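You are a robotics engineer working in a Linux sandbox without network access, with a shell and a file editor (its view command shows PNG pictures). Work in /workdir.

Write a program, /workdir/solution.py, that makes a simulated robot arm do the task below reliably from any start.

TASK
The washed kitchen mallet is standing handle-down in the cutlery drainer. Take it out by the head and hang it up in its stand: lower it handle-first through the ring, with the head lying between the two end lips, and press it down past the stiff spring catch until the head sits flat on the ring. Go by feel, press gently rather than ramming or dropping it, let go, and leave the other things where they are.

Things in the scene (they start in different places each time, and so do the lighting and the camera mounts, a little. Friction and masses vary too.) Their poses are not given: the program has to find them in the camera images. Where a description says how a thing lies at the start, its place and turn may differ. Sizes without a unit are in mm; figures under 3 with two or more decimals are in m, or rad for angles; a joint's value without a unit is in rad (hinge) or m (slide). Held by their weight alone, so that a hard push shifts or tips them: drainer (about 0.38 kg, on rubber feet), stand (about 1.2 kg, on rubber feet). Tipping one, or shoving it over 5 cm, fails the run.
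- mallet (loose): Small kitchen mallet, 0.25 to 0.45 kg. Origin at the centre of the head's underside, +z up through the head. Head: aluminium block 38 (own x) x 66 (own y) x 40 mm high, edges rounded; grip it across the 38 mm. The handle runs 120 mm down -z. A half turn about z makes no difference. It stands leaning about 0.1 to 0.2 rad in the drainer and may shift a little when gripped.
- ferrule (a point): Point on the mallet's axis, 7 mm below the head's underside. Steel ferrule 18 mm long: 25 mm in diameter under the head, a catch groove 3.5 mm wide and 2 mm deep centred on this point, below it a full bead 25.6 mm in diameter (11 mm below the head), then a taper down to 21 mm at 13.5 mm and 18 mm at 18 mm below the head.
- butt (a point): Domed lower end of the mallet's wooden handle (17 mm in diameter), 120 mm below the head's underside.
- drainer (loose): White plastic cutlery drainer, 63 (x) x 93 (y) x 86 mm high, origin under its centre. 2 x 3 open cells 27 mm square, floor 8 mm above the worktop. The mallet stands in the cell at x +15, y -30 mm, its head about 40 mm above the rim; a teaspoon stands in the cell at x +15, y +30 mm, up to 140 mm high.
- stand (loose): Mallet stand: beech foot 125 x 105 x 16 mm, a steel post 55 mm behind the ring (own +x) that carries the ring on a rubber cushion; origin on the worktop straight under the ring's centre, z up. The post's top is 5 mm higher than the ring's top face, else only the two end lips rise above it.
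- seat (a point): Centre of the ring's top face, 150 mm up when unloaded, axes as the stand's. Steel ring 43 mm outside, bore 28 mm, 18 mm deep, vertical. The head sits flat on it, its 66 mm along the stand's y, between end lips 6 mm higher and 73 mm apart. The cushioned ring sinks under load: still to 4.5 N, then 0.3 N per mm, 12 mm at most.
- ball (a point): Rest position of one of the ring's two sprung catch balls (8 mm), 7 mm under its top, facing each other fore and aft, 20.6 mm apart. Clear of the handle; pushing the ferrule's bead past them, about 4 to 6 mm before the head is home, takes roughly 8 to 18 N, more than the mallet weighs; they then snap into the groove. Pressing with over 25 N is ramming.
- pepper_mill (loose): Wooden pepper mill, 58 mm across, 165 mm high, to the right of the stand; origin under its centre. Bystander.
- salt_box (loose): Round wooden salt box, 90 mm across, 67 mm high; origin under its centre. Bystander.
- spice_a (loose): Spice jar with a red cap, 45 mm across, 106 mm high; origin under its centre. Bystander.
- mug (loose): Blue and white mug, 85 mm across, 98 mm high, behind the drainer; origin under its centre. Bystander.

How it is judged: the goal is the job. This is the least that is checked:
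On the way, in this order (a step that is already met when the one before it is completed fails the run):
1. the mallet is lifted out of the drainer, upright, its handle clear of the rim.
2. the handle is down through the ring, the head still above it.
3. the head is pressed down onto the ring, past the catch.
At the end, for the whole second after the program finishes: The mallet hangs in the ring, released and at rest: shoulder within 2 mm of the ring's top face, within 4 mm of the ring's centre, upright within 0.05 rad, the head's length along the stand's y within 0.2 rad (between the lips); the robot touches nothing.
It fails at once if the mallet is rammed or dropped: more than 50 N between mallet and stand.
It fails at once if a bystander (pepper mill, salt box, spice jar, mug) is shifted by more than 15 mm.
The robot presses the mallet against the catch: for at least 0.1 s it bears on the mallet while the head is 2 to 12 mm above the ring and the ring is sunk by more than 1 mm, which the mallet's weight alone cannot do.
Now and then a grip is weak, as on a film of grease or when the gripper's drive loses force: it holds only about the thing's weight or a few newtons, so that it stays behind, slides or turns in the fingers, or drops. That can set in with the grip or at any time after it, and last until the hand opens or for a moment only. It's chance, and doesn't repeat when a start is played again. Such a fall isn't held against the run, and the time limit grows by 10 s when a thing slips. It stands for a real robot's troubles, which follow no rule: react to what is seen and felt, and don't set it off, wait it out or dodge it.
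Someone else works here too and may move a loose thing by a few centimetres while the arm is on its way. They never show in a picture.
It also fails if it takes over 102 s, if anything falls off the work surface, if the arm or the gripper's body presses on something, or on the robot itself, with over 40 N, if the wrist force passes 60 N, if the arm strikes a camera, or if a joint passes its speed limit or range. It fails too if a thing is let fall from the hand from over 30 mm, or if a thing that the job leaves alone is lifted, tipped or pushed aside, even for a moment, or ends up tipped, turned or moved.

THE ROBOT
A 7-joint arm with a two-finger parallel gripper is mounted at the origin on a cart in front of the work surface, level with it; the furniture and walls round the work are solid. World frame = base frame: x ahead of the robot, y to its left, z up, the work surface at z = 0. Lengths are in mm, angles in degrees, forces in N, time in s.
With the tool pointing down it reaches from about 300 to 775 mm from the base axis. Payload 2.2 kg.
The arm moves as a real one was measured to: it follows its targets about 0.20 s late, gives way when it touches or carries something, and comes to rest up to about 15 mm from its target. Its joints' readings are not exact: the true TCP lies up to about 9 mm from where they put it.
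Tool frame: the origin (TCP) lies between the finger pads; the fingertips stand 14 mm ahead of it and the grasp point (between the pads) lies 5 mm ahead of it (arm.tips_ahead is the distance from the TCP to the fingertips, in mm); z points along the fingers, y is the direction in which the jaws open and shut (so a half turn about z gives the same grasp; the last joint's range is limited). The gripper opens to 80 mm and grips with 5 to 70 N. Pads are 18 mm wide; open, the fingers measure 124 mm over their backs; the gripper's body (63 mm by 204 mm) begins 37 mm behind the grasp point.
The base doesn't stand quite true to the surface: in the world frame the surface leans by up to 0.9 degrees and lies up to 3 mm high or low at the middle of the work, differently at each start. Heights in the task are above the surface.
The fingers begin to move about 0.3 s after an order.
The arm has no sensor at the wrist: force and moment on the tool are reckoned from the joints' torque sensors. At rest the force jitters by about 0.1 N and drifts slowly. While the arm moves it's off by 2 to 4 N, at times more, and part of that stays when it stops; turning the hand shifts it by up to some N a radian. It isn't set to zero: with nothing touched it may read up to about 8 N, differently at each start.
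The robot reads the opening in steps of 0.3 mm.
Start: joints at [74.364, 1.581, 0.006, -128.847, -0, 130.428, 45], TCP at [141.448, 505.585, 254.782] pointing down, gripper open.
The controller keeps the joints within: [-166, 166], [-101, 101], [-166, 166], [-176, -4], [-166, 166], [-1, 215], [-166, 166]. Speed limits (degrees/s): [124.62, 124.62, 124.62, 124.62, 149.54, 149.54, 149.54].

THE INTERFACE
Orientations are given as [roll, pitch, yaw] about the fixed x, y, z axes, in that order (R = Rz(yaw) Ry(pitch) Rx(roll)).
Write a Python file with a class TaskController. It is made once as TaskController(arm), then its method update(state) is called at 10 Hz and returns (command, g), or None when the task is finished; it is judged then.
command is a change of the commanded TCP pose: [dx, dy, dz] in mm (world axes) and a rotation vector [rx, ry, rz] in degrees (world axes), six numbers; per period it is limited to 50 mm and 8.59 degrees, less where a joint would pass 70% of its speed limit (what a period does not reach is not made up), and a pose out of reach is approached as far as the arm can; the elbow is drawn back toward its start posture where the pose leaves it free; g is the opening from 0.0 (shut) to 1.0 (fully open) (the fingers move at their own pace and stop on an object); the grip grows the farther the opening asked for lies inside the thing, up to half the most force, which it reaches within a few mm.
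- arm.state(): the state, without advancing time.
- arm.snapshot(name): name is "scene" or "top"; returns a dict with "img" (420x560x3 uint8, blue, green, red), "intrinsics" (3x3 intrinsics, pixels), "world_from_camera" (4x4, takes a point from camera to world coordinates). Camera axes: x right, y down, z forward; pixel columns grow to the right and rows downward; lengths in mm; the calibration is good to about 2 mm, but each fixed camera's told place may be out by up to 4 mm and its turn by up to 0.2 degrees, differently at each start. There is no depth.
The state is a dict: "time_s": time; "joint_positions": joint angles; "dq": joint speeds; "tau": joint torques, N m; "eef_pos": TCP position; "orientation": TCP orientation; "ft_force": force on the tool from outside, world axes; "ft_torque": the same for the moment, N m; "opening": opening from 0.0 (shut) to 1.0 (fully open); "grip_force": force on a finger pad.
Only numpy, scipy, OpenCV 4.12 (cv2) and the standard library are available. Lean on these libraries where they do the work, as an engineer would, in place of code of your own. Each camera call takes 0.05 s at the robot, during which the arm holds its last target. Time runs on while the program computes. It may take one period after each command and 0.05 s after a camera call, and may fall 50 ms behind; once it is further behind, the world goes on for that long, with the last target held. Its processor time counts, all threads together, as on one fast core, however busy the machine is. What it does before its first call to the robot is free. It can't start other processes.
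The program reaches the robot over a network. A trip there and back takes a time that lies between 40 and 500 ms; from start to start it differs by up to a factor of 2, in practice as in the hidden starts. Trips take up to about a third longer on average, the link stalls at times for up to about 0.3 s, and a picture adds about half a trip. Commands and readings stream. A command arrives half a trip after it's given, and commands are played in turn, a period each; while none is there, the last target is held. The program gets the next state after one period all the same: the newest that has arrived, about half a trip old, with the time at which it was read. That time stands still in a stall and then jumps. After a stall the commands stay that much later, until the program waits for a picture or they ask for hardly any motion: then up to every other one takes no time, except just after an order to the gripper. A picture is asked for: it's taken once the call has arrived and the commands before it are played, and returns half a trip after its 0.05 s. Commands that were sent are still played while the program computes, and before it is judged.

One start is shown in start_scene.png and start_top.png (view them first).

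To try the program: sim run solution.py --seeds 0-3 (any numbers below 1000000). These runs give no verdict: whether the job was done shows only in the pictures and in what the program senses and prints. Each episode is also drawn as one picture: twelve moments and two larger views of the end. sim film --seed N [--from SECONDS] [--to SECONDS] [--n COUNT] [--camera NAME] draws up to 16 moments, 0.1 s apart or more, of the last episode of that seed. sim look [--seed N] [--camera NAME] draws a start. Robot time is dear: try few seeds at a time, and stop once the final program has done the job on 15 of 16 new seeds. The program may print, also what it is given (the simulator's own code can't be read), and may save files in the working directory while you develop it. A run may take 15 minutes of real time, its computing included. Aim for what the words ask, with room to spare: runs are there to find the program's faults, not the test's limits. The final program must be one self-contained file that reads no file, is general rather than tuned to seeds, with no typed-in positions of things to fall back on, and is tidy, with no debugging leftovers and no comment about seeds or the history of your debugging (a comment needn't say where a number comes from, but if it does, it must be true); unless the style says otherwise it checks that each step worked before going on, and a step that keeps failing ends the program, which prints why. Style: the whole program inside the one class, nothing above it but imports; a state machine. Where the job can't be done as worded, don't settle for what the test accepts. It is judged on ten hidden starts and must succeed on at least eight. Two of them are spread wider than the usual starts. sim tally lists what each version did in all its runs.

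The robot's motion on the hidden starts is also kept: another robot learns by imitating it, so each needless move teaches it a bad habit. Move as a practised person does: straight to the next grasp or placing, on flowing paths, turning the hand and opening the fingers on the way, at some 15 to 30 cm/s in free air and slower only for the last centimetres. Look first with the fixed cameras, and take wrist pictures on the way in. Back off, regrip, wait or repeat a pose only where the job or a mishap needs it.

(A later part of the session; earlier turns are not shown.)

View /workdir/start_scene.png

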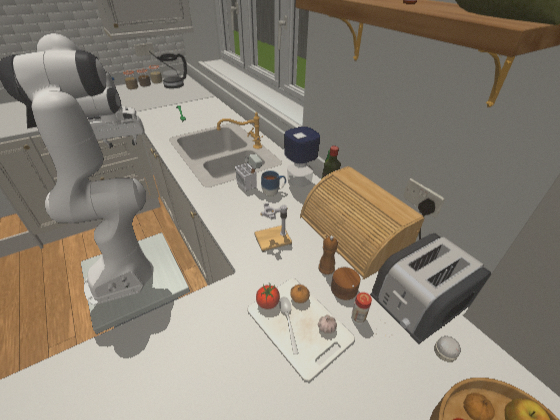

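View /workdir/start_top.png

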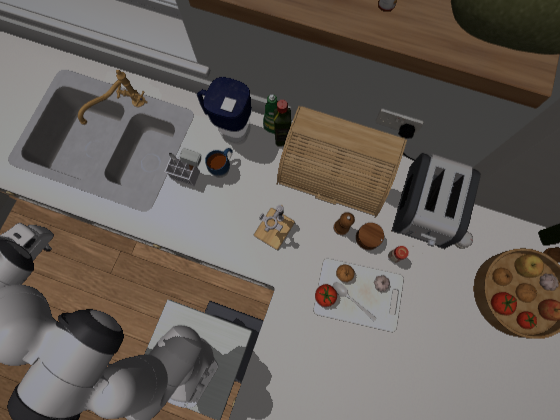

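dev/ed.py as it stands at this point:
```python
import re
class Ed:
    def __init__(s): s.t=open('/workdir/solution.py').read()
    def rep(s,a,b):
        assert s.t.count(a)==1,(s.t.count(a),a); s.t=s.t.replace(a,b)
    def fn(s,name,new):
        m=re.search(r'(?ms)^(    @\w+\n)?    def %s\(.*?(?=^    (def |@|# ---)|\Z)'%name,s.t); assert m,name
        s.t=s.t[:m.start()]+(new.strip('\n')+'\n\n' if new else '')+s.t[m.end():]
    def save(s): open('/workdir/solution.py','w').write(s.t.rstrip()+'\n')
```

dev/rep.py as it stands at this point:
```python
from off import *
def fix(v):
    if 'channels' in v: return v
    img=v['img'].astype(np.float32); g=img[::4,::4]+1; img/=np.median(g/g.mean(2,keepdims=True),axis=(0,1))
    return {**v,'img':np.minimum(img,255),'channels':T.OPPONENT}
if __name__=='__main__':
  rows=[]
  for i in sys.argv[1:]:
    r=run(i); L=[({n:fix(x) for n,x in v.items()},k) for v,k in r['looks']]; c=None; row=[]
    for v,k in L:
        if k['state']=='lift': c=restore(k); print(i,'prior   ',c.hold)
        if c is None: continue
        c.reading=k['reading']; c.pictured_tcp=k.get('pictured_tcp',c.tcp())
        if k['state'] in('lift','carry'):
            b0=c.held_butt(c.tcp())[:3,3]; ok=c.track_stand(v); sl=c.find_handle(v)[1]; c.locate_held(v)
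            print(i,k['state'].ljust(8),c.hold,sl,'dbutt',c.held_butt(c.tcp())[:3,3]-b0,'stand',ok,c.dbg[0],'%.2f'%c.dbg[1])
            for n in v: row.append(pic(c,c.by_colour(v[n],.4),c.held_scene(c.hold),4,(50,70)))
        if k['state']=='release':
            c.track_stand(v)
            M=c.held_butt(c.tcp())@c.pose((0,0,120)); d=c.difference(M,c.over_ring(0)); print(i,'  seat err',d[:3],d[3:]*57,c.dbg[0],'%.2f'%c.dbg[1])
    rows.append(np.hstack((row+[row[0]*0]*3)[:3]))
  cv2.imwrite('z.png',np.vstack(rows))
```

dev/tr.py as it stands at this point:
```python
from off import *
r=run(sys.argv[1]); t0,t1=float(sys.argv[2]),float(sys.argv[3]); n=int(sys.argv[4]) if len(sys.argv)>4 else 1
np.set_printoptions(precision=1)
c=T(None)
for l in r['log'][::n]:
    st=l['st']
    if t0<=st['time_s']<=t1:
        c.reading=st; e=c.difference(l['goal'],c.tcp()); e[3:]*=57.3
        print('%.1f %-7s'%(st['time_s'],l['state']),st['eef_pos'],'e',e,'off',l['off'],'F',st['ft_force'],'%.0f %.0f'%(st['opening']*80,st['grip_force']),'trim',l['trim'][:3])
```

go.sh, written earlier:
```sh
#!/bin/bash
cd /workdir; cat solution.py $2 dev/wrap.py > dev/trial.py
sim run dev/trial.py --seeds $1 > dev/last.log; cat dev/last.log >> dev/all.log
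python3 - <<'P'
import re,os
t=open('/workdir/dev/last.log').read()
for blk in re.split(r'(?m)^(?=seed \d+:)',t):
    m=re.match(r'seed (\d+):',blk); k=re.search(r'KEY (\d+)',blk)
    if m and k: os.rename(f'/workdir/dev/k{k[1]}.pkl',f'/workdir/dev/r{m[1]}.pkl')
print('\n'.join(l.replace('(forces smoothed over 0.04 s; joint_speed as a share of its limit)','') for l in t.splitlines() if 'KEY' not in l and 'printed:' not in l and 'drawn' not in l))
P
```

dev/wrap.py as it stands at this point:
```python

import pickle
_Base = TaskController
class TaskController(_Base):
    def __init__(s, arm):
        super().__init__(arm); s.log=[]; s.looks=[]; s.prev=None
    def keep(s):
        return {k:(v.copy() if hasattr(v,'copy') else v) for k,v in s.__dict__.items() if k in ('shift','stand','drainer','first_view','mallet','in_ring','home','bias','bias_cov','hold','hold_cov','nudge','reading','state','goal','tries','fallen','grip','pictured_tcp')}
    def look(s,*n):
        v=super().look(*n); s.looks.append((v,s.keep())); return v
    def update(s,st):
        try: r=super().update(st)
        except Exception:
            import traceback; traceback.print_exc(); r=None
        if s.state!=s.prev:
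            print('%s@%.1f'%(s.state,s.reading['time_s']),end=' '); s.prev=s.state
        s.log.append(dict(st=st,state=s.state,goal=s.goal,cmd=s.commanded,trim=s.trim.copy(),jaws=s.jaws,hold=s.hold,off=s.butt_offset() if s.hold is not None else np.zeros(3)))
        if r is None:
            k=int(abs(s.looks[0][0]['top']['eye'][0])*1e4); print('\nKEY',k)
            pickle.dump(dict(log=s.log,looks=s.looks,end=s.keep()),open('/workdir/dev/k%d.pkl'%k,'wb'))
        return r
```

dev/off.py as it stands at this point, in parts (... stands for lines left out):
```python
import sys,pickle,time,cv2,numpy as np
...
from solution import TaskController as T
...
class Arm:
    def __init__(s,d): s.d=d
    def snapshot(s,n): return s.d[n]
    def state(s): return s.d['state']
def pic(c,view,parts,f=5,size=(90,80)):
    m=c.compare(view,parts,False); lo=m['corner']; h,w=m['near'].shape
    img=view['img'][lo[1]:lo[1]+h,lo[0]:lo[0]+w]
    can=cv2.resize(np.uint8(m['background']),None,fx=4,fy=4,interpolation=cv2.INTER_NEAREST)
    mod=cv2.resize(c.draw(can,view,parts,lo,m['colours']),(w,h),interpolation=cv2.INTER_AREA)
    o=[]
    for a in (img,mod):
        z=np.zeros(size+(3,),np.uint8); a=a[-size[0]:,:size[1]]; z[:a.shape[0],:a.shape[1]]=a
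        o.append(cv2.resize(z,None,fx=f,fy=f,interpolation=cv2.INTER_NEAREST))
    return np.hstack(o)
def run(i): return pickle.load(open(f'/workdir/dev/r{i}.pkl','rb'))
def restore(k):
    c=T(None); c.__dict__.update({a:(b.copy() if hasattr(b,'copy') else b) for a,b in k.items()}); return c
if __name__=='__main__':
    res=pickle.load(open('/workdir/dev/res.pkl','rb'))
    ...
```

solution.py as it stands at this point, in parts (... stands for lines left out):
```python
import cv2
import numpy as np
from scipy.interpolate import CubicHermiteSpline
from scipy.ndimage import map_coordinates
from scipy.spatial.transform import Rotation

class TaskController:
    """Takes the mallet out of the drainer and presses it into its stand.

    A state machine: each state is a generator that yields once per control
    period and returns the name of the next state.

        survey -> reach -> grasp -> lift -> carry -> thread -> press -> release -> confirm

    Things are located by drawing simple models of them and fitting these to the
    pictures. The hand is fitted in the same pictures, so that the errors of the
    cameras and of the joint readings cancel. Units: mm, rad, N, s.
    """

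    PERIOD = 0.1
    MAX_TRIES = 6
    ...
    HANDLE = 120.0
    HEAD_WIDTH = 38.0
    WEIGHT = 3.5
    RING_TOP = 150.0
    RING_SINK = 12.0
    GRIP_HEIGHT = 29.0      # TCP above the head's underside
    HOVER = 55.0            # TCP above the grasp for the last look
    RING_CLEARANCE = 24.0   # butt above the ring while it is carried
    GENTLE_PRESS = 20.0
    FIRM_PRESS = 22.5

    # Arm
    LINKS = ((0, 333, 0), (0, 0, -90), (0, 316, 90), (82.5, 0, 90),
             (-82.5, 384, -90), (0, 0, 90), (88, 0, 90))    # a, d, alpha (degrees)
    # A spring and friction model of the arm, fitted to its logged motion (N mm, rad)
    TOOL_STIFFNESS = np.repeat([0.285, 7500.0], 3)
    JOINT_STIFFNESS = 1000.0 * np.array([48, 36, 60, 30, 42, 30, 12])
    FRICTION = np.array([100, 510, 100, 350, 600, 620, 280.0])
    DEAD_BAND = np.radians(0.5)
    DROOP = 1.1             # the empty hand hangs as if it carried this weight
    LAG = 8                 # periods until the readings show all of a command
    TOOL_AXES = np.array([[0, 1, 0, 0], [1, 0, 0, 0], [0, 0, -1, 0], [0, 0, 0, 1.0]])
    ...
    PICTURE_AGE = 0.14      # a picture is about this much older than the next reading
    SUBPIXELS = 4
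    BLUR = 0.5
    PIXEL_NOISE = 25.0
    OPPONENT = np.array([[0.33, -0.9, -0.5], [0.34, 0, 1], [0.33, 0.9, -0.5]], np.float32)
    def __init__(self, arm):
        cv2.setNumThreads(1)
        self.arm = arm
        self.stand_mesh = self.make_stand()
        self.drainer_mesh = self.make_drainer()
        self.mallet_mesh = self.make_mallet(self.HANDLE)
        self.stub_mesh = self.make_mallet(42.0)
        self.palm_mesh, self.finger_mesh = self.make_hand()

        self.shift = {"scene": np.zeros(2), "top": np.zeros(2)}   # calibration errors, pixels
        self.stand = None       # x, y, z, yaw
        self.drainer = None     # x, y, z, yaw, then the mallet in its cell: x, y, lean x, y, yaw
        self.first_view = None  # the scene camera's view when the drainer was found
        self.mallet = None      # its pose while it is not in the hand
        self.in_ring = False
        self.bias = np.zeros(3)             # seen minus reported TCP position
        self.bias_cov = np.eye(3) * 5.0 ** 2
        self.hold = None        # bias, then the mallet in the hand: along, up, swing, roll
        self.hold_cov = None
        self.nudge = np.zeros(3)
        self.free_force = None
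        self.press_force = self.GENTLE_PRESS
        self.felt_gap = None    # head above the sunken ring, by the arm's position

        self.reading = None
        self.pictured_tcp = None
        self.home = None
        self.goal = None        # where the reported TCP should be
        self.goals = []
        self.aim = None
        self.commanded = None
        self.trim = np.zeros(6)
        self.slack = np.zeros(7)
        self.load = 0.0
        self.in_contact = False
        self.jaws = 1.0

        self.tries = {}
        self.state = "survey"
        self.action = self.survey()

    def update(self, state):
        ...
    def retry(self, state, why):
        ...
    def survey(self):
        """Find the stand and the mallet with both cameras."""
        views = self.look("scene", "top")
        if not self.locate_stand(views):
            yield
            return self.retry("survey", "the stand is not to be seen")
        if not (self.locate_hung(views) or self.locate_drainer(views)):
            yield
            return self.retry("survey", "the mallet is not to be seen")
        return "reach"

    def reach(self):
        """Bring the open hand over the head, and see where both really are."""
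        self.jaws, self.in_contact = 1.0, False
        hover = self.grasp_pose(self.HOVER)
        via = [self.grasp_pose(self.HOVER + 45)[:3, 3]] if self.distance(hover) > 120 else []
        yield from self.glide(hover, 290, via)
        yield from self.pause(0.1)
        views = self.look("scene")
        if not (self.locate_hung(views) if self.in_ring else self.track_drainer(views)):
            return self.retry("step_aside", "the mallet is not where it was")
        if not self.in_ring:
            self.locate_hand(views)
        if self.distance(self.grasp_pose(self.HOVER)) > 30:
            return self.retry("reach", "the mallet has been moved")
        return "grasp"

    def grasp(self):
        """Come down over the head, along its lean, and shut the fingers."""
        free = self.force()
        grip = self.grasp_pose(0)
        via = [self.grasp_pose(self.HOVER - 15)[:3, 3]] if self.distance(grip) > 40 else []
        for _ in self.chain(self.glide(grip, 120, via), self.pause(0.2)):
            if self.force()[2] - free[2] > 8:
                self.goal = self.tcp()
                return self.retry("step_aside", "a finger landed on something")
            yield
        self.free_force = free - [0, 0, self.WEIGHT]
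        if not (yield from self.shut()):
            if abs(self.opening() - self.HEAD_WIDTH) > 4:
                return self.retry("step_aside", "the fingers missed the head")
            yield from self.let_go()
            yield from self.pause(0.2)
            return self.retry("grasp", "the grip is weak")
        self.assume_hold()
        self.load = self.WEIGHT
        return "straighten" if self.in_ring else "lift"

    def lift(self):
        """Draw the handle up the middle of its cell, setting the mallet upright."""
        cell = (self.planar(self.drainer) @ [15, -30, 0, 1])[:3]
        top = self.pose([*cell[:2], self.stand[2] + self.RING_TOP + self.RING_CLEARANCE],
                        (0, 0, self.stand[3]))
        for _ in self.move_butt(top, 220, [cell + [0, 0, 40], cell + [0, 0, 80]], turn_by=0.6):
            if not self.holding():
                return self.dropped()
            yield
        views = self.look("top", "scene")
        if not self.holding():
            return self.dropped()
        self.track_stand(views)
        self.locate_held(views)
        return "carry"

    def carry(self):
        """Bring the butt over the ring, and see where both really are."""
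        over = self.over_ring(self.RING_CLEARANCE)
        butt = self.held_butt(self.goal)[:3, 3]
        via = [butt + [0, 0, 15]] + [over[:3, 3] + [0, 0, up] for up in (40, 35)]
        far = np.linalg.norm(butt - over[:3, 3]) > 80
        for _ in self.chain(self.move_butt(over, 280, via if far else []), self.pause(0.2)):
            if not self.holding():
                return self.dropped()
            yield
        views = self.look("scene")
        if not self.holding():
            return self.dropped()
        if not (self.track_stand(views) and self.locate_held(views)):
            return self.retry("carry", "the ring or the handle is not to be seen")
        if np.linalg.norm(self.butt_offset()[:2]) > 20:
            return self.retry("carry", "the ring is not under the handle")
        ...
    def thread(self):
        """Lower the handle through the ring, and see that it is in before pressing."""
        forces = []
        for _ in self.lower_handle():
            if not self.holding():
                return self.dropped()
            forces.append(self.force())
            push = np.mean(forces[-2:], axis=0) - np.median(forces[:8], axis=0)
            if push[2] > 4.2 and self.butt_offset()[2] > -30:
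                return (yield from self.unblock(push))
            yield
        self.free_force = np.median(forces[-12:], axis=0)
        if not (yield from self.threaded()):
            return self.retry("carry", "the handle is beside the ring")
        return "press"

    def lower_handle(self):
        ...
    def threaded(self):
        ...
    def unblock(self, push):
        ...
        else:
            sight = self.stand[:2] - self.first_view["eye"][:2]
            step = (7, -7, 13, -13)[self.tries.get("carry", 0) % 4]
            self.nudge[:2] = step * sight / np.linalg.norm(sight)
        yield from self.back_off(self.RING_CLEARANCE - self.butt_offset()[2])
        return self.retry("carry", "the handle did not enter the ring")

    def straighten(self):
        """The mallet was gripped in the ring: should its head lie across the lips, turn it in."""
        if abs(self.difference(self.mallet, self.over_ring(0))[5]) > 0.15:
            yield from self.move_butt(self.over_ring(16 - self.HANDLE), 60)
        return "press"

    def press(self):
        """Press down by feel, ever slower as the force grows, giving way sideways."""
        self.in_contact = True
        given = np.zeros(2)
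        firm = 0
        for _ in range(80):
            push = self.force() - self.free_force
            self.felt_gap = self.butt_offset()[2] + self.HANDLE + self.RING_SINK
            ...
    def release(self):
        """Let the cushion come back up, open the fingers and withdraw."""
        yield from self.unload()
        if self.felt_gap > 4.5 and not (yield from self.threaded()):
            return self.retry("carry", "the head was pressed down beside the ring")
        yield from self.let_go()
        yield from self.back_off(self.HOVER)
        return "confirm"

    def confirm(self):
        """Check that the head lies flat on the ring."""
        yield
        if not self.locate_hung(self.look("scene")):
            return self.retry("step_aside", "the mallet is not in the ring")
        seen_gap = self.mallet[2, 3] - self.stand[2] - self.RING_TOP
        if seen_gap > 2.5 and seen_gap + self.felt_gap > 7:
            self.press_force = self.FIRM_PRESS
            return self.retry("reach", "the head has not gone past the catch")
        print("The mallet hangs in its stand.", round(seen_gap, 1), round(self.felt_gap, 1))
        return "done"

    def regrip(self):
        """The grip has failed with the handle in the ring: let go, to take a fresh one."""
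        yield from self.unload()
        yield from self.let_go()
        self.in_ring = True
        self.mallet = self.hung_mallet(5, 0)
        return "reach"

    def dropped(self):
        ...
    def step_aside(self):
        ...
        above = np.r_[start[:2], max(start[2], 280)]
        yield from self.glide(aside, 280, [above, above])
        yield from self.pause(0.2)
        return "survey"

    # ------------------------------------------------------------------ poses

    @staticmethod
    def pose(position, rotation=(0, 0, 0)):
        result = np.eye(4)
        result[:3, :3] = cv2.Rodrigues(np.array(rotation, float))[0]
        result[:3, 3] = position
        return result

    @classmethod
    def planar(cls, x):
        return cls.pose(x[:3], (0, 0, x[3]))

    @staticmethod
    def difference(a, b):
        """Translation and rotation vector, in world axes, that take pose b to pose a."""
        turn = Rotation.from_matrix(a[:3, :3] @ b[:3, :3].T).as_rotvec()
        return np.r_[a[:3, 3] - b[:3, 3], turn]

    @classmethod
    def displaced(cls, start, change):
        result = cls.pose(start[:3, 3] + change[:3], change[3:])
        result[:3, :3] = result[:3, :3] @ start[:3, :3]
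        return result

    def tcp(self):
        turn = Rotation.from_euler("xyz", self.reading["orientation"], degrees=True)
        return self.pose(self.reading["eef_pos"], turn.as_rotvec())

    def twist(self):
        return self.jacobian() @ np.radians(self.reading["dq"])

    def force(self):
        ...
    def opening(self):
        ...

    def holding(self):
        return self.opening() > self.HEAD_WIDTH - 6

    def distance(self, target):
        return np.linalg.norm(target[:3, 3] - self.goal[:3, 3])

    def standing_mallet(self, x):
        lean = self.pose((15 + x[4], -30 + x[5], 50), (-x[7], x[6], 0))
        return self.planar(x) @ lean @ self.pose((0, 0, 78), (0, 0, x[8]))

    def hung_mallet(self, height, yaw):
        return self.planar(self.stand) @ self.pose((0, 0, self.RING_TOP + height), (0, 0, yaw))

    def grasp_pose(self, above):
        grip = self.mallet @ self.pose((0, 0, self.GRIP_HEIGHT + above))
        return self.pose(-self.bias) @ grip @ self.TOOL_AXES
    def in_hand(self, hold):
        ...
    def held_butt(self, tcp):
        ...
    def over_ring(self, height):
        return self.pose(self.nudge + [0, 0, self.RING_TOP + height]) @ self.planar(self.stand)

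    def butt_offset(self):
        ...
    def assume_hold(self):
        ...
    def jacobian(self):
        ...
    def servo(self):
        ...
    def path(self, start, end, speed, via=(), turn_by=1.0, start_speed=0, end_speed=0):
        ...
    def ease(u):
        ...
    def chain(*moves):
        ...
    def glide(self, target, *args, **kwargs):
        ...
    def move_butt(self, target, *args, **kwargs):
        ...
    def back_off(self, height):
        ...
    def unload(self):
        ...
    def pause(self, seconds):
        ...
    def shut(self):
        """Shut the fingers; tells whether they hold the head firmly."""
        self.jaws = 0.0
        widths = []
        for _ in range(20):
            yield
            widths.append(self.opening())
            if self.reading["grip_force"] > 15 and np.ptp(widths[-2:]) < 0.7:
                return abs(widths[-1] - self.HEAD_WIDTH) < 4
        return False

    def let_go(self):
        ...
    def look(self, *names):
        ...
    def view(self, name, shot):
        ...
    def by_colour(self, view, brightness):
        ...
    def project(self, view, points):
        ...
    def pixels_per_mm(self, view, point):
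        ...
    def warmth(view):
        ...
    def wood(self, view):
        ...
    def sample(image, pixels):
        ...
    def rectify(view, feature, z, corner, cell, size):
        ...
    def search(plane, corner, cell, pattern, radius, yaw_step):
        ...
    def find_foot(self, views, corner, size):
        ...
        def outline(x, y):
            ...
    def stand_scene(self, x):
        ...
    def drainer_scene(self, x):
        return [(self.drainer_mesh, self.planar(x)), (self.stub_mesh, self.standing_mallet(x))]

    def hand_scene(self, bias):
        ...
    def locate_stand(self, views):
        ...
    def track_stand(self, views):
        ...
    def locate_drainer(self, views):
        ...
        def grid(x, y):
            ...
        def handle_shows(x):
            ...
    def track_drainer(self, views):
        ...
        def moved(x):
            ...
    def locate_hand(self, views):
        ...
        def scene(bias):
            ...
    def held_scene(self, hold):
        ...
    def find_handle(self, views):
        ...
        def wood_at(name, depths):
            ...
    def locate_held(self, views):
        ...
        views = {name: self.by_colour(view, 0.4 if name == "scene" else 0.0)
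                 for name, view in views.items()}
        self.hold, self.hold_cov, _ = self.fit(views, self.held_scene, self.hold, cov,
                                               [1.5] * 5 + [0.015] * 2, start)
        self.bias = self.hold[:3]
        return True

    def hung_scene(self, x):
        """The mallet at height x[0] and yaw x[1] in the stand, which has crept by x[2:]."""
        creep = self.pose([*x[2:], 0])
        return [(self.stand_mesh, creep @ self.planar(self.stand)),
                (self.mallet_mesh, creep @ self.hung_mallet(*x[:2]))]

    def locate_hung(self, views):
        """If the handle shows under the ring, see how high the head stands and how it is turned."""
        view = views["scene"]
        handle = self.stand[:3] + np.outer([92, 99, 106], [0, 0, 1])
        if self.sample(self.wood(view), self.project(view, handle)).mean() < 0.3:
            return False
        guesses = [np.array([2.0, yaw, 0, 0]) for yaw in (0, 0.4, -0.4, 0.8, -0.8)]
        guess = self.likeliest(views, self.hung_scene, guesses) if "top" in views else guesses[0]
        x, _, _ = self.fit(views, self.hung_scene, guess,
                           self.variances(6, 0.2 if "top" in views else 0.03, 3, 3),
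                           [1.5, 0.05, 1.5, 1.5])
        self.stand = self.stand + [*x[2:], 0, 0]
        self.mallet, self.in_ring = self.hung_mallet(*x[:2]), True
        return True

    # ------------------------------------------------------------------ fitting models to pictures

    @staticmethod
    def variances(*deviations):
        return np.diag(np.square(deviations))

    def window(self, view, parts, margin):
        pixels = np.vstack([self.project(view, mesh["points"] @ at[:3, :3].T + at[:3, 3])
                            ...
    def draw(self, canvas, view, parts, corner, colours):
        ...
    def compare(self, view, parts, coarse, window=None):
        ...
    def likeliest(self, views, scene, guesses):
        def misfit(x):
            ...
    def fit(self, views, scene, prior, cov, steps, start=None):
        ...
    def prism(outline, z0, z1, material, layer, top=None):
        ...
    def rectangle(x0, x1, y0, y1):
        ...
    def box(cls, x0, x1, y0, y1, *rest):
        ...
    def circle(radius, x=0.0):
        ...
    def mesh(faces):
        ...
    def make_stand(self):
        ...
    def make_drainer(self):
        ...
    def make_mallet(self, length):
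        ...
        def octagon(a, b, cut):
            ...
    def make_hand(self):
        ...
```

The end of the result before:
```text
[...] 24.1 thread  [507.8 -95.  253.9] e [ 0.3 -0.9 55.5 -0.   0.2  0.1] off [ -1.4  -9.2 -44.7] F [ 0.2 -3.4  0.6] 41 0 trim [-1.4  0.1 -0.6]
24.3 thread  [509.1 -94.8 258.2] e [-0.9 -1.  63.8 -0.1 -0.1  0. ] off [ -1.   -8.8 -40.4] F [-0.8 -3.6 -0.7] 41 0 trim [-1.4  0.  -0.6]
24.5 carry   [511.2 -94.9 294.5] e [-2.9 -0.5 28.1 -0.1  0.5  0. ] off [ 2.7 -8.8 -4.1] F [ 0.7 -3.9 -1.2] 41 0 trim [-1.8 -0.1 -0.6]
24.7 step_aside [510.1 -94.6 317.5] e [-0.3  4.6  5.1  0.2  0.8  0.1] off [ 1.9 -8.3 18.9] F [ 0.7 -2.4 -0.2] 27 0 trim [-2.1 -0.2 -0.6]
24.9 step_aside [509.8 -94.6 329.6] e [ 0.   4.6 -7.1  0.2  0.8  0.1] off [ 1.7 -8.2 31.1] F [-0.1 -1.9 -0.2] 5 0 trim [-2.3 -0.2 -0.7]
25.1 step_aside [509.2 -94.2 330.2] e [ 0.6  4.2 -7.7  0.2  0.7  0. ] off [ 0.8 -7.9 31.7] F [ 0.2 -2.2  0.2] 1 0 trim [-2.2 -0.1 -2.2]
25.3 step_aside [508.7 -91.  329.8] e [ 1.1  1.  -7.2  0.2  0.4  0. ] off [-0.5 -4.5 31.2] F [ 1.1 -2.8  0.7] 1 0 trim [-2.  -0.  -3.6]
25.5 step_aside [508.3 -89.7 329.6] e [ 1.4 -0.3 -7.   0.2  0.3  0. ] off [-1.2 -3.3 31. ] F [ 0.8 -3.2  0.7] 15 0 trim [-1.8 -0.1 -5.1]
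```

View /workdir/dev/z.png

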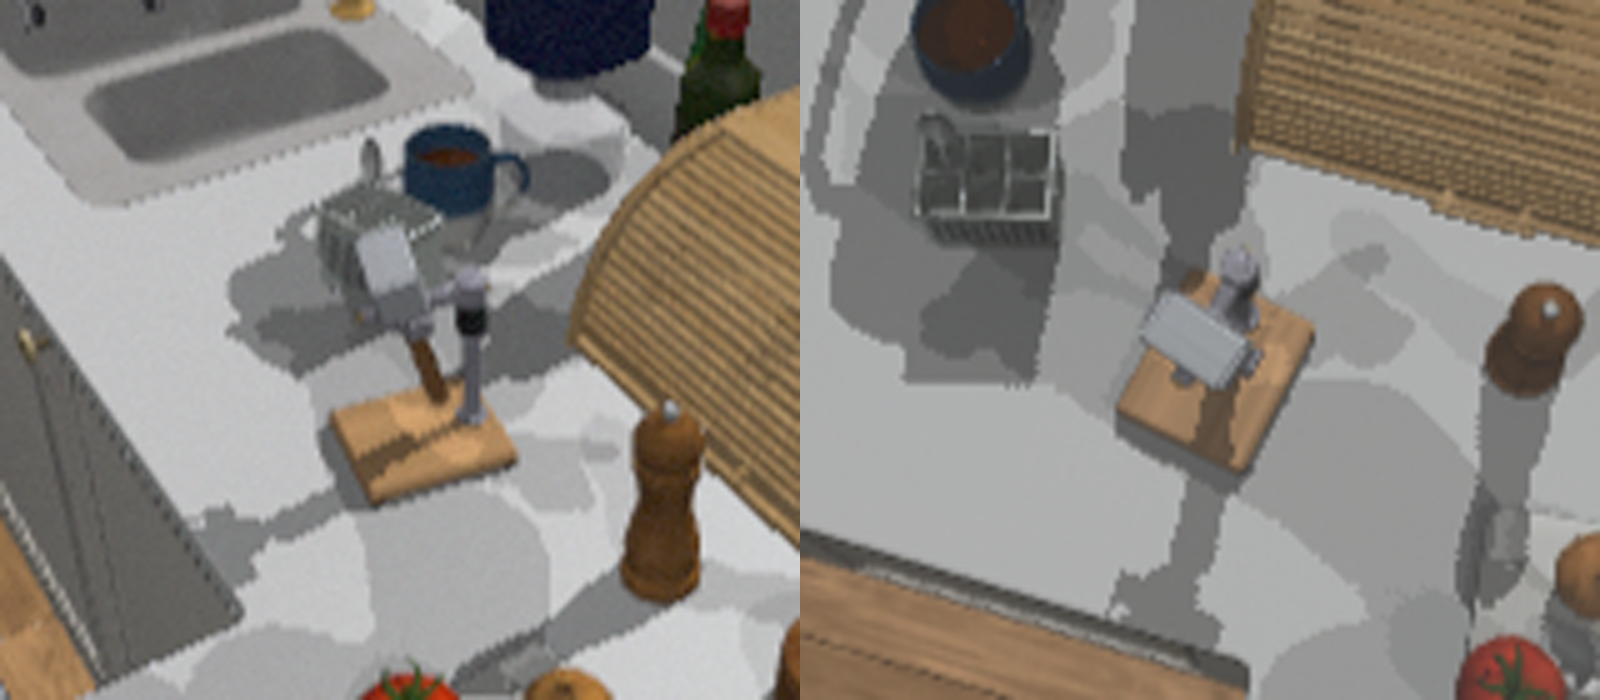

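```bash
cd /workdir/dev; python3 - <<'E'
from ed import *
e=Ed()
e.rep("survey -> reach -> grasp -> lift -> carry -> thread -> press -> release -> confirm\n",
"""survey -> reach -> grasp -> lift -> inspect -> carry -> thread -> press
               -> release -> confirm

    The states step_aside, regrip and straighten are only entered after a mishap.
""")
e.rep("if not (self.locate_hung(views) or self.locate_drainer(views)):","if not (self.find_hung(views) or self.locate_drainer(views)):")
e.rep('return self.retry("survey", "the mallet is not to be seen")','return self.retry("survey", "the mallet is neither in the drainer nor in the ring")')
e.rep("(self.locate_hung(views) if self.in_ring else","(self.locate_hung(views, self.hung) if self.in_ring else")
e.rep('''            yield from self.let_go()
            yield from self.pause(0.2)
            return self.retry("grasp", "the grip is weak")
''','''            return (yield from self.grip_afresh())
''')
e.fn('lift','''
    def lift(self):
        """Draw the handle up the middle of its cell, setting the mallet upright."""
        start = self.goal
        cell = (self.planar(self.drainer) @ [15, -30, 0, 1])[:3]
        top = self.over_ring(self.RING_CLEARANCE)
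        top[:2, 3] = cell[:2]
        for _ in self.move_butt(top, 220, [cell + [0, 0, 40], cell + [0, 0, 80]], turn_by=0.6):
            if not self.holding():
                return self.dropped()
            if self.reading["grip_force"] < self.FIRM_GRIP and self.distance(start) < 35:
                self.goal = start
                yield from self.pause(0.5)
                return (yield from self.grip_afresh())
            yield
        return "inspect"

    def inspect(self):
        """See with both cameras how the mallet hangs in the hand, and where the stand is now."""
        views = self.look("top", "scene")
        if not self.holding():
            return self.dropped()
        if not self.locate_held(views):
            yield
            return self.retry("inspect", "the handle is not to be seen under the hand")
        self.track_stand(views)
        return "carry"
''')
e.rep('self.reading["grip_force"] > 15','self.reading["grip_force"] > self.FIRM_GRIP')
e.rep("    GENTLE_PRESS = 20.0\n","    FIRM_GRIP = 15.0\n    GENTLE_PRESS = 20.0\n")
e.rep("push[2] > 4.2","push[2] > 4.8")
e.fn('straighten','''
    def straighten(self):
        """The mallet was gripped in the ring: set it upright and turn it in between the lips."""
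        if np.linalg.norm(self.hung[1:]) > 0.1:
            butt = self.held_butt(self.goal)[:3, 3]
            yield from self.move_butt(self.over_ring(18 - self.HANDLE), 50, [butt + [0, 0, 8]])
            yield from self.pause(0.3)
        return "press"
''')
e.rep('''if not self.locate_hung(self.look("scene")):''','''if not self.locate_hung(self.look("scene"), [2, 0, 0, 0]):''')
e.rep('''        seen_gap = self.mallet[2, 3] - self.stand[2] - self.RING_TOP
''','''        seen_gap = self.hung[0]
''')
e.rep(''', round(seen_gap, 1), round(self.felt_gap, 1))''',')')
e.rep('''        self.in_ring = True
        self.mallet = self.hung_mallet(5, 0)
''','''        self.in_ring, self.hung = True, np.array([5.0, 0, 0, 0])
        self.mallet = self.hung_mallet(self.hung)
''')
e.rep("        self.in_ring = False\n","        self.in_ring = False\n        self.hung = None        # the mallet in the ring: height, then rotation vector\n")
e.fn('dropped','''
    def grip_afresh(self):
        yield from self.let_go()
        yield from self.pause(0.2)
        return self.retry("grasp", "the grip is weak")

    def dropped(self):
        return self.retry("step_aside", "the mallet slipped from the hand")
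''')
e.fn('hung_mallet','''
    def hung_mallet(self, x):
        """The mallet at height x[0] over the ring, turned by x[1:] about the bore's middle."""
        return self.ring() @ self.pose((0, 0, -8), x[1:]) @ self.pose((0, 0, 8 + x[0]))
''')
e.fn('standing_mallet','''
    @staticmethod
    def handy(yaw):
        """Of two yaws half a turn apart, the one that the wrist reaches more easily."""
        return (yaw + np.pi / 2) % np.pi - np.pi / 2

    def ring(self):
        return self.pose(self.stand[:3] + [0, 0, self.RING_TOP], (0, 0, self.handy(self.stand[3])))

    def standing_mallet(self, x):
        lean = self.pose((15 + x[4], -30 + x[5], 50), (-x[7], x[6], 0))
        yaw = x[8] + self.handy(x[3]) - x[3]
        return self.planar(x) @ lean @ self.pose((0, 0, 78), (0, 0, yaw))
''')
e.rep("self.pose(self.nudge + [0, 0, self.RING_TOP + height]) @ self.planar(self.stand)","self.pose(self.nudge + [0, 0, height]) @ self.ring()")
e.fn('hung_scene','''
    def hung_scene(self, x):
        """The mallet hung as x[:4] in the stand, which has crept by x[4:]."""
        creep = self.pose([*x[4:], 0])
        return [(self.stand_mesh, creep @ self.planar(self.stand)),
                (self.mallet_mesh, creep @ self.hung_mallet(x[:4]))]

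    def handle_under_ring(self, view, wood, hung):
        handle = np.array([[0, 0, -hung[0] - depth, 1] for depth in (44, 51, 58)])
        return self.sample(wood, self.project(view, handle @ self.hung_mallet(hung)[:3].T)).mean()

    def find_hung(self, views):
        """Look for a mallet that has slipped into the ring, where it may lean and be turned."""
        view = views["scene"]
        wood = self.wood(view)
        leans = [np.array([5 + 35 * np.hypot(a, b), a, b, 0])
                 for a in np.linspace(-0.3, 0.3, 7) for b in np.linspace(-0.3, 0.3, 7)]
        leans = [x for x in leans if self.handle_under_ring(view, wood, x) > 0.4]
        if self.hold is None or not leans:
            return False
        best = self.likeliest(views, self.hung_scene, [np.r_[x, 0, 0] for x in leans])
        turns = [best + [0, 0, 0, yaw, 0, 0] for yaw in np.linspace(-0.9, 0.9, 7)]
        return self.locate_hung(views, self.likeliest(views, self.hung_scene, turns)[:4])
''')
e.fn('locate_hung','''
    def locate_hung(self, views, guess):
        """If the handle shows under the ring as guessed, fit the mallet there."""
        if self.handle_under_ring(views["scene"], self.wood(views["scene"]), guess) < 0.3:
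            return False
        turn = (0.1, 0.1, 0.2) if "top" in views else (0.01, 0.01, 0.03)
        x, _, _ = self.fit(views, self.hung_scene, np.r_[guess, 0, 0],
                           self.variances(6, *turn, 3, 3), [1.5, 0.02, 0.02, 0.05, 1.5, 1.5])
        self.stand = self.stand + [*x[4:], 0, 0]
        self.in_ring, self.hung = True, x[:4]
        self.mallet = self.hung_mallet(self.hung)
        return True
''')
e.save()
E
sed -i "s/'in_ring',/'in_ring','hung','felt_gap',/" wrap.py
python3 - <<'E'
from rep import *
r=run(25); c=restore(r['end']); v=r['looks'][-1][0]; t=time.time(); print(c.find_hung(v),c.hung,time.time()-t)
cv2.imwrite('z.png',np.hstack([pic(c,v[n],c.hung_scene(np.r_[c.hung,0,0]),6,(80,64)) for n in v]))
E
sed -i "s/'B':.4735/'B':.485/" slip.tpl
for m in C:25 B:27 C:28; do sed "s/MODE/${m%:*}/" slip.tpl > slip.py; echo "== $m"; ./go.sh ${m#*:}-${m#*:} dev/slip.py; done
```

View /workdir/dev/z.png

```text
True [ 7.47  0.04 -0.25 -0.15] 1.296032428741455
== C:25
seed 25: stopped at 81.90 s: the program stopped with an error, or used up its computing time (81.9 s, 1.7 s of it while the program computed)
  peaks : {'wrist_N': 23.13, 'joint_speed': 0.43}
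    Traceback (most recent call last):
      File "/workdir/dev/trial.py", line 1097, in update
        pickle.dump(dict(log=s.log,looks=s.looks,end=s.keep()),open('/workdir/dev/k%d.pkl'%k,'wb'))
        ~~~~~~~~~~~^^^^^^^^^^^^^^^^^^^^^^^^^^^^^^^^^^^^^^^^^^^^^^^^^^^^^^^^^^^^^^^^^^^^^^^^^^^^^^^^
    OSError: [Errno 27] File too large
    reach@0.7 grasp@4.4 lift@6.8 carry@9.3 thread@11.6 Trying again: the head slid in the fingers.
    regrip@15.4 reach@17.1 Trying again: the mallet is not where it was.
    step_aside@18.2 reach@21.1 grasp@23.9 straighten@26.2 press@27.6 release@30.7 confirm@33.1 Trying again: the head has not gone past the catch.
    reach@33.7 grasp@34.8 press@37.4 release@40.1 confirm@42.5 Trying again: the head has not gone past the catch.
    reach@43.0 grasp@44.1 press@46.6 release@49.1 confirm@52.1 Trying again: the head has not gone past the catch.
    reach@52.7 grasp@53.9 press@56.3 release@58.9 confirm@61.8 Trying again: the head has not gone past the catch.
    reach@62.4 grasp@63.5 press@66.1 release@68.7 confirm@71.8 Trying again: the head has not gone past the catch.
    reach@72.4 grasp@73.4 press@75.8 release@78.8 confirm@81.2 Giving up: the head has not gone past the catch, 6 times.
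    done@81.8 
1 run
== B:27
seed 27: ran (32.97 s, 1.31 s of it while the program computed)
  peaks : {'wrist_N': 20.84, 'joint_speed': 0.32}; upsets: ['stand was moved 32 mm at 4.2 s']
    reach@0.8 grasp@4.3 lift@6.9 Trying again: the mallet slipped from the hand.
    step_aside@8.0 reach@11.9 grasp@14.2 lift@16.7 carry@19.0 thread@21.3 press@25.1 release@28.4 confirm@30.8 The mallet hangs in its stand.
    done@31.5 
1 run
== C:28
seed 28: ran (34.64 s, 1.27 s of it while the program computed)
  peaks : {'wrist_N': 19.76, 'joint_speed': 0.36}
    reach@0.8 grasp@4.0 lift@6.5 carry@8.7 thread@11.8 Trying again: the handle did not enter the ring.
    carry@15.5 Trying again: the mallet slipped from the hand.
    step_aside@15.7 reach@20.8 grasp@24.5 press@27.1 release@29.9 confirm@32.4 The mallet hangs in its stand.
    done@33.1 
1 run
```

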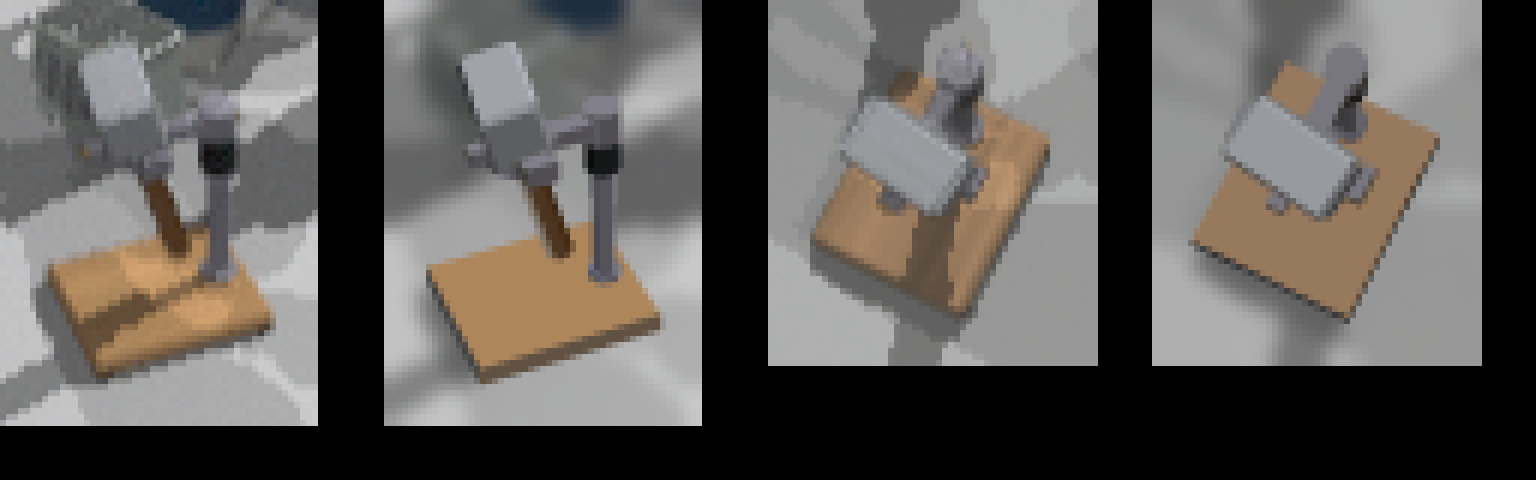

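```bash
cd /workdir; ls -t pics | head -5; cd dev; rm -f k*.pkl; python3 tr.py 27 6.6 8.1 1| cut -c1-140; python3 tr.py 27 25 29 3| cut -c1-140;  python3 tr.py 28 26.5 30.2 3| cut -c1-140; python3 - <<'E'
import glob,cv2,os
f=max(glob.glob('/workdir/pics/film_*_25.png'),key=os.path.getmtime); im=cv2.imread(f); print(f,im.shape)
cv2.imwrite('z.png',np.hstack([cv2.resize(im[800:1000,180:380],None,fx=4,fy=4,interpolation=2),cv2.resize(im[780:980,770:970],None,fx=4,fy=4,interpolation=2)]) if (np:=__import__('numpy')) else 0)
E
```

View /workdir/dev/z.png

```text
film_60_28.png
film_59_27.png
film_58_25.png
film_57_26.png
film_56_25.png
6.7 grasp   [571.4 121.8 151.9] e [-2.5 -1.7  1.8 -1.1 -0.1 -0.1] off [0. 0. 0.] F [-1.6  0.3  1.1] 45 0 trim [-1.4 -0.7  1.7]
6.8 grasp   [571.9 122.  151.9] e [-3.  -1.8  1.7 -0.9 -0.   0. ] off [0. 0. 0.] F [-1.6  0.3  1.1] 38 35 trim [-1.7 -0.9  1.8]
6.9 lift    [571.9 122.1 152. ] e [-3.  -1.9  2.4 -0.6 -0.   0.1] off [ 113.4  213.3 -139.8] F [-1.6  0.7  0.8] 38 35 trim [-2.  -1.1  2. ]
7.0 lift    [572.5 121.9 152.1] e [-3.8 -0.9  7.4 -0.6 -0.2 -0.1] off [ 114.5  212.  -139.9] F [-1.5  1.   0.7] 38 20 trim [-2.4 -1.2  2. ]
7.1 lift    [572.5 121.9 152.1] e [-4.5  0.9 19.3 -1.4 -0.9 -0.7] off [ 114.5  211.5 -139.9] F [-0.9  0.9  0.3] 38 20 trim [-2.7 -1.3  2. ]
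7.2 lift    [572.4 121.9 152.2] e [-6.2  4.  38.  -2.5 -2.  -1.6] off [ 114.4  210.6 -139.9] F [-0.9  1.3  0. ] 38 20 trim [-2.9 -1.3  2. ]
7.3 lift    [572.4 121.9 152.2] e [-9.1  8.4 60.9 -4.2 -3.3 -2.7] off [ 114.4  210.3 -139.9] F [-1.1  1.5 -0.1] 38 20 trim [-2.8 -1.3  2. ]
7.4 lift    [572.5 121.8 152.7] e [-12.5  13.1  84.   -6.1  -4.7  -3.8] off [ 114.6  210.  -139.5] F [-1.6  0.8 -1. ] 38 20 trim [-2.6 -1.2 
7.5 lift    [573.1 121.6 156.1] e [-15.5  16.7 103.8  -7.2  -5.4  -4.6] off [ 116.   209.4 -136.2] F [-2.   1.1 -0.9] 38 20 trim [-2.4 -1.1 
7.6 lift    [573.3 121.7 160.5] e [-15.6  16.6 122.   -6.9  -5.1  -4.4] off [ 117.   208.7 -132. ] F [-0.9  0.2 -1.5] 38 20 trim [-2.2 -1.  
7.7 lift    [573.4 122.6 171.4] e [-15.8  15.6 129.2  -6.   -4.4  -3.9] off [ 118.9  207.4 -121.4] F [-2.1 -0.7 -2.3] 38 20 trim [-2.1 -0.9 
7.8 lift    [573.4 123.2 177.4] e [-15.7  15.1 134.8  -5.5  -4.2  -3.6] off [ 119.6  206.9 -115.6] F [-2.   0.5 -2. ] 38 20 trim [-1.9 -0.9 
7.8 lift    [573.4 123.2 177.4] e [-15.7  15.1 139.8  -5.5  -4.2  -3.6] off [ 119.6  206.9 -115.6] F [-2.   0.5 -2. ] 38 20 trim [-1.8 -0.8 
8.0 step_aside [570.8 134.9 238.5] e [-13.2   3.4  79.4  -1.6  -1.2  -1.3] off [125.1 208.8 -55.4] F [-1.2 -0.5  1.3] 3 0 trim [-1.7 -0.7  2
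25.3 press   [418.2 -52.6 194.6] e [ 0.4 -0.1 -7.5 -0.  -0.2  0. ] off [ -0.8   0.2 -99.2] F [-0.4  1.3 -0.6] 38 34 trim [-0.6 -0.1 -0.1]
25.6 press   [418.5 -52.6 194.6] e [  0.1  -0.1 -15.2  -0.   -0.1   0. ] off [ -0.4   0.2 -99.2] F [-0.4  1.1 -0.6] 38 34 trim [-0.6 -0.1 -0
25.8 press   [420.  -52.8 192.6] e [ -1.4   0.1 -20.1   0.1   0.3   0.1] off [   2.2   -0.2 -101.2] F [-1.6 -0.6  1.5] 39 0 trim [-0.6 -0.1 
26.1 press   [419.5 -51.5 188.8] e [ -0.9  -1.3 -22.4   0.    0.4   0. ] off [   1.9    1.3 -105. ] F [-2.9 -0.9  3.8] 39 1 trim [-0.6 -0.1 
26.5 press   [419.3 -52.  181.8] e [ -1.2  -0.8 -21.2   0.    0.4   0. ] off [   1.8    0.7 -112.1] F [-4.2 -0.8  3.7] 39 1 trim [-0.6 -0.1 
26.8 press   [419.2 -52.1 175.6] e [ -1.5  -0.6 -21.2   0.    0.4   0. ] off [   1.7    0.6 -118.2] F [-2.8 -0.3  3.1] 39 1 trim [-0.6 -0.1 
27.0 press   [419.2 -52.3 169.8] e [ -1.5  -0.5 -21.6   0.    0.4   0. ] off [   1.8    0.4 -124. ] F [-1.8  0.3  2.9] 39 1 trim [-0.6 -0.1 
27.3 press   [419.3 -52.3 164.2] e [ -1.6  -0.4 -21.8   0.1   0.5   0. ] off [   2.     0.3 -129.7] F [-2.8  0.8  4.6] 39 1 trim [-0.6 -0.1 
27.6 press   [419.3 -52.3 159.7] e [ -1.7  -0.5 -22.6   0.1   0.6   0. ] off [   2.3    0.3 -134.1] F [-3.   0.5  5. ] 39 2 trim [-0.6 -0.1 
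27.9 press   [419.5 -52.2 156.6] e [ -2.3  -0.5 -23.3   0.1   0.7   0. ] off [   2.7    0.3 -137.2] F [-5.1  1.4 10.8] 39 5 trim [-0.6 -0.1 
28.2 press   [419.5 -52.3 156.4] e [ -3.9  -0.5 -24.6   0.1   0.8   0. ] off [   3.1    0.3 -137.4] F [-7.8  1.6 16.7] 39 8 trim [-0.6 -0.1 
28.5 release [419.5 -52.3 156.3] e [ -4.6  -0.5 -21.7   0.1   0.9   0. ] off [   3.3    0.3 -137.5] F [-8.9  1.8 19.9] 39 9 trim [-0.6 -0.1 
28.9 release [419.4 -52.3 156.4] e [-4.5 -0.5 -2.   0.1  1.2  0. ] off [   3.8    0.2 -137.4] F [-7.4  1.6 19.1] 39 9 trim [-0.6 -0.1 -0.1]
26.7 grasp   [ 575.2 -236.2  174.3] e [-2.5 -2.   0.4 -0.8  0.1 -0.2] off [  -1.7   -1.4 -121.1] F [-8.4  1.7  9.1] 60 3 trim [-0.1 -1.  -0.
27.0 grasp   [ 566.1 -240.4  168.3] e [ 6.6  2.2  6.5 -1.1 -0.7  0.3] off [ -13.    -4.8 -127.2] F [-11.6   3.2   6.9] 38 35 trim [ 1.2 -0.6
27.3 press   [ 565.9 -240.2  170.4] e [ 5.2  2.  -2.3 -0.6 -0.8  0.1] off [  -7.6   -2.1 -120.9] F [-10.8   3.    7. ] 38 35 trim [ 1.2 -0.6
27.6 press   [ 566.2 -239.8  171.6] e [  3.3   1.6 -10.3   0.   -1.    0.3] off [  -7.7   -3.4 -119.7] F [-10.8   2.8   6.4] 38 35 trim [ 1.
27.9 press   [ 566.2 -239.8  173.2] e [  2.5   1.8 -18.4  -0.   -0.8   0.2] off [  -7.4   -3.2 -118.1] F [-10.    3.9   7.2] 38 35 trim [ 1.
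28.2 press   [ 565.6 -239.7  170.5] e [  3.    1.8 -21.8  -0.1  -0.4   0.3] off [  -6.8   -3.  -120.8] F [-7.5  3.2  8.8] 38 35 trim [ 1.2 -
28.5 press   [ 565.3 -239.7  168.3] e [  3.3   1.8 -25.4  -0.1   0.1   0.4] off [  -6.    -2.9 -122.9] F [-6.9  2.8  9.2] 38 35 trim [ 1.2 -
28.8 press   [ 565.3 -239.7  164.4] e [  3.4   1.9 -27.   -0.2   0.3   0.4] off [  -5.4   -2.8 -126.8] F [-7.   3.9 10.1] 38 35 trim [ 1.2 -
29.1 press   [ 565.3 -239.8  163.3] e [  3.4   2.6 -29.2  -0.3   0.4   0.5] off [  -5.2   -2.5 -127.9] F [-9.1  5.4 15.6] 38 35 trim [ 1.2 -
29.4 press   [ 565.3 -239.8  163.2] e [  3.4   3.5 -30.9  -0.4   0.5   0.5] off [  -5.    -2.3 -128.1] F [-10.4   5.8  19.6] 38 35 trim [ 1.
29.7 press   [ 565.3 -239.9  163.1] e [  3.3   4.5 -31.5  -0.4   0.5   0.4] off [  -4.9   -2.3 -128.2] F [-11.6   5.9  22.2] 38 35 trim [ 1.
30.0 release [ 565.4 -239.8  163. ] e [  3.3   4.7 -28.9  -0.4   0.5   0.4] off [  -4.8   -2.3 -128.2] F [-12.2   5.6  23.5] 38 35 trim [ 1.
/workdir/pics/film_58_25.png (1125, 1200, 3)
```

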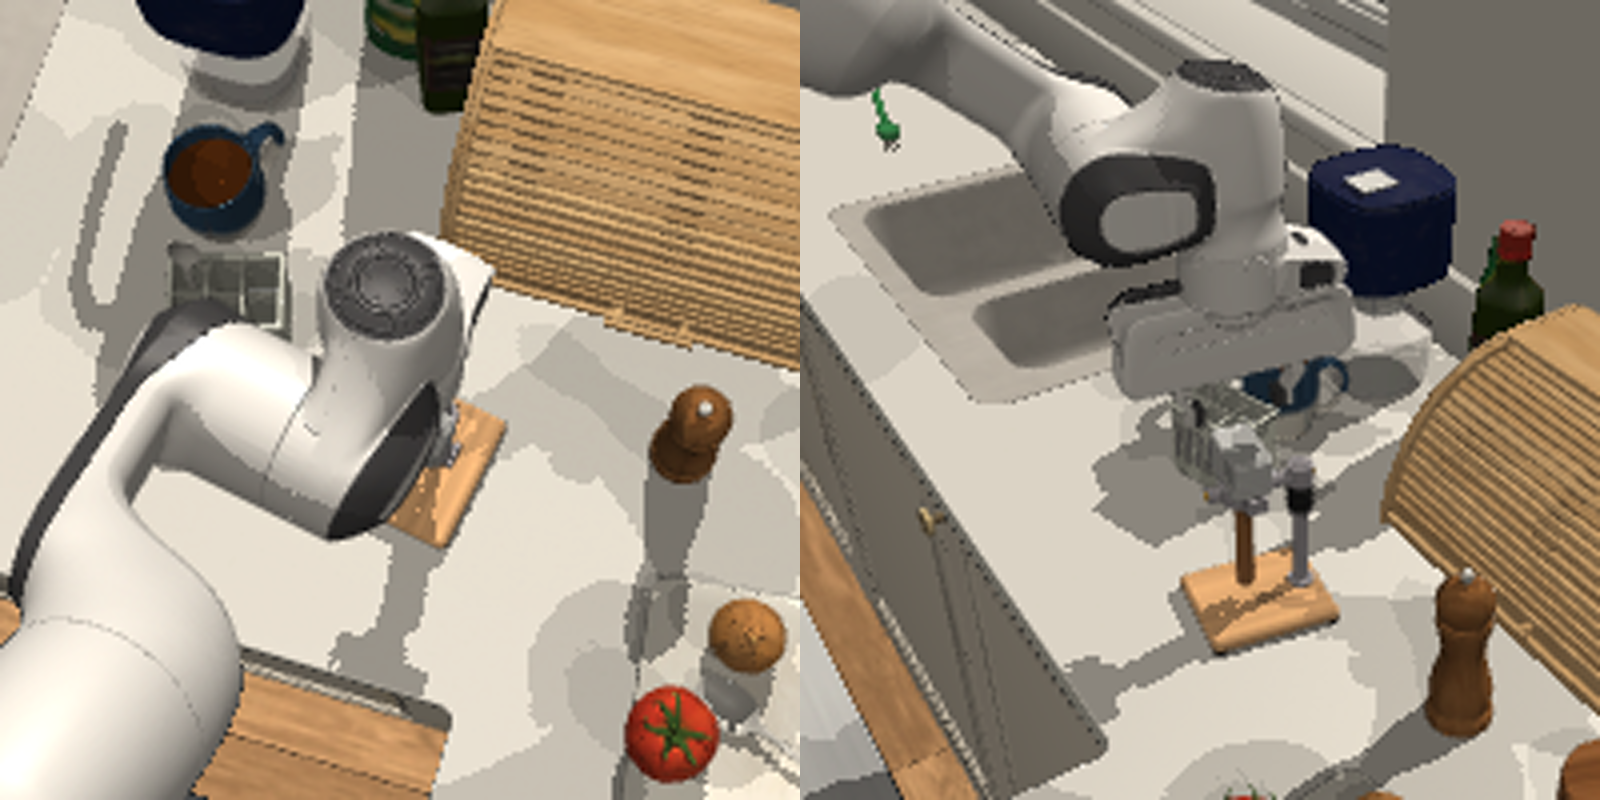

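```bash
cd /workdir/dev; python3 tr.py 28 25.2 27 2| cut -c1-140; python3 - <<'E'
from rep import *
for i in (21,22,26,27,28): r=run(i); print(i,r['end'].get('hung'),r['end'].get('felt_gap'),r['end']['hold'])
print([ (k['state'],k['hung'],k['stand']) for v,k in run(28)['looks'][-3:]])
for i in list(range(8,21))+[22,23,24,26]:
    g=[l['st']['grip_force'] for l in run(i)['log'] if l['state'] in('lift','carry','thread')]; print(i,'%.0f'%min(g or [0]),end=' | ')
E
python3 - <<'E'
t=open('wrap.py').read()
t=t.replace("v=super().look(*n); s.looks.append((v,s.keep())); return v","v=super().look(*n); sm=lambda w:{**w,'img':w['img'].round().astype(np.uint8)}; k=s.keep(); k['first_view']=None; s.looks.append(({a:sm(b) for a,b in v.items()},k)); return v")
t=t.replace("print('\\nKEY',k)","print('| seen',None if s.hung is None else s.hung.round(2),'felt',s.felt_gap and round(s.felt_gap,1),'\\nKEY',k)")
open('wrap.py','w').write(t)
t=open('off.py').read()
t=t.replace("def run(i): return pickle.load(open(f'/workdir/dev/r{i}.pkl','rb'))","""def run(i):
    r=pickle.load(open(f'/workdir/dev/r{i}.pkl','rb'))
    for v,k in r['looks']:
        for w in v.values(): w['img']=w['img'].astype(np.float32)
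    return r""")
open('off.py','w').write(t)
E
./go.sh 25-25
```

```text
25.3 grasp   [ 572.6 -238.4  227.1] e [  0.    0.2 -49.4   0.5   0.4  -0.2] off [ -3.5  -6.8 -68.4] F [-4.8  1.5  7.2] 80 0 trim [-0.1  0.1 
25.5 grasp   [ 571.7 -237.7  213.6] e [  1.   -0.5 -38.9  -0.   -0.3  -0.2] off [ -6.2  -4.9 -81.8] F [-4.3  2.   7. ] 80 0 trim [-0.   0.  
25.6 grasp   [ 571.7 -237.6  201.3] e [  1.   -0.5 -26.6  -0.1  -0.5  -0.2] off [ -6.7  -4.7 -94.2] F [-2.8  0.2  6. ] 80 0 trim [ 0.1 -0.1 
25.9 grasp   [ 572.  -237.6  176. ] e [ 0.7 -0.5 -1.2 -0.2 -0.8 -0.2] off [  -7.3   -4.4 -119.5] F [-4.6  1.7  8.3] 80 3 trim [ 0.3 -0.2 -0.
26.1 grasp   [ 572.4 -237.4  174.1] e [ 0.2 -0.7  0.6 -0.4 -0.7 -0.2] off [  -6.5   -3.7 -121.3] F [-5.6  2.1  7.8] 80 1 trim [ 0.4 -0.3 -0.
26.3 grasp   [ 572.5 -237.4  174. ] e [ 0.2 -0.7  0.8 -0.6 -0.6 -0.2] off [  -6.3   -3.2 -121.5] F [-6.6  1.9  8.2] 80 2 trim [ 0.4 -0.4 -0.
26.5 grasp   [ 573.  -237.3  174. ] e [-0.4 -0.9  0.8 -0.7 -0.4 -0.1] off [  -5.2   -2.6 -121.5] F [-3.3  2.5  6.2] 78 1 trim [ 0.4 -0.6 -0.
26.7 grasp   [ 575.2 -236.2  174.3] e [-2.5 -2.   0.4 -0.8  0.1 -0.2] off [  -1.7   -1.4 -121.1] F [-8.4  1.7  9.1] 60 3 trim [-0.1 -1.  -0.
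26.9 grasp   [ 567.5 -240.   169. ] e [ 5.2  1.8  5.8 -1.  -0.6  0.3] off [ -11.3   -4.5 -126.5] F [-12.1   2.9   7.3] 40 4 trim [ 0.6 -0.8 
21 None None [ -6.52   1.4    3.32  -1.32 -27.12  -0.03   0.03]
22 None None [ -7.49  -2.47  -7.33  -4.68 -25.08  -0.01   0.03]
26 None None [ -9.65   4.57  -0.76  -0.69 -28.19  -0.     0.  ]
27 [-3.01 -0.    0.01 -0.02] -5.426127445924465 [ -5.14  -5.05   4.86   0.45 -28.41  -0.01   0.  ]
28 [-1.09  0.   -0.   -0.02] 3.8119549267363197 [ -6.93  -3.36   1.56  -0.01 -23.36  -0.02   0.  ]
[('survey', None, array([ 564.98, -241.84,   -0.34,    0.29])), ('reach', array([-0.27,  0.01, -0.  ,  0.04]), array([ 565.55, -241.6 ,   -0.54,    0.29])), ('confirm', array([-2.16,  0.01, -0.01,  0.03]), array([ 565.82, -241.17,   -0.54,    0.29]))]
8 34 | 9 35 | 10 35 | 11 34 | 12 35 | 13 35 | 14 35 | 15 35 | 16 35 | 17 35 | 18 35 | 19 35 | 20 33 | 22 35 | 23 27 | 24 34 | 26 8 | seed 25: ran (71.57 s, 1.16 s of it while the program computed)
  peaks : {'wrist_N': 21.85, 'joint_speed': 0.43}
    reach@0.7 grasp@4.3 lift@6.8 carry@9.3 thread@11.7 press@15.5 release@19.0 confirm@21.3 Trying again: the head has not gone past the catch.
    reach@22.0 grasp@23.1 press@25.5 release@28.0 confirm@30.9 Trying again: the head has not gone past the catch.
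    reach@31.4 grasp@32.6 press@35.0 release@37.5 confirm@40.4 Trying again: the head has not gone past the catch.
    reach@41.0 grasp@42.1 press@44.5 release@47.1 confirm@50.0 Trying again: the head has not gone past the catch.
    reach@50.5 grasp@51.7 press@54.0 release@56.6 confirm@59.6 Trying again: the head has not gone past the catch.
    reach@60.3 grasp@61.4 press@63.8 release@66.4 confirm@69.5 Giving up: the head has not gone past the catch, 6 times.
    done@70.1 | seen [ 5.75 -0.    0.    0.  ] felt 5.5 
1 run
```

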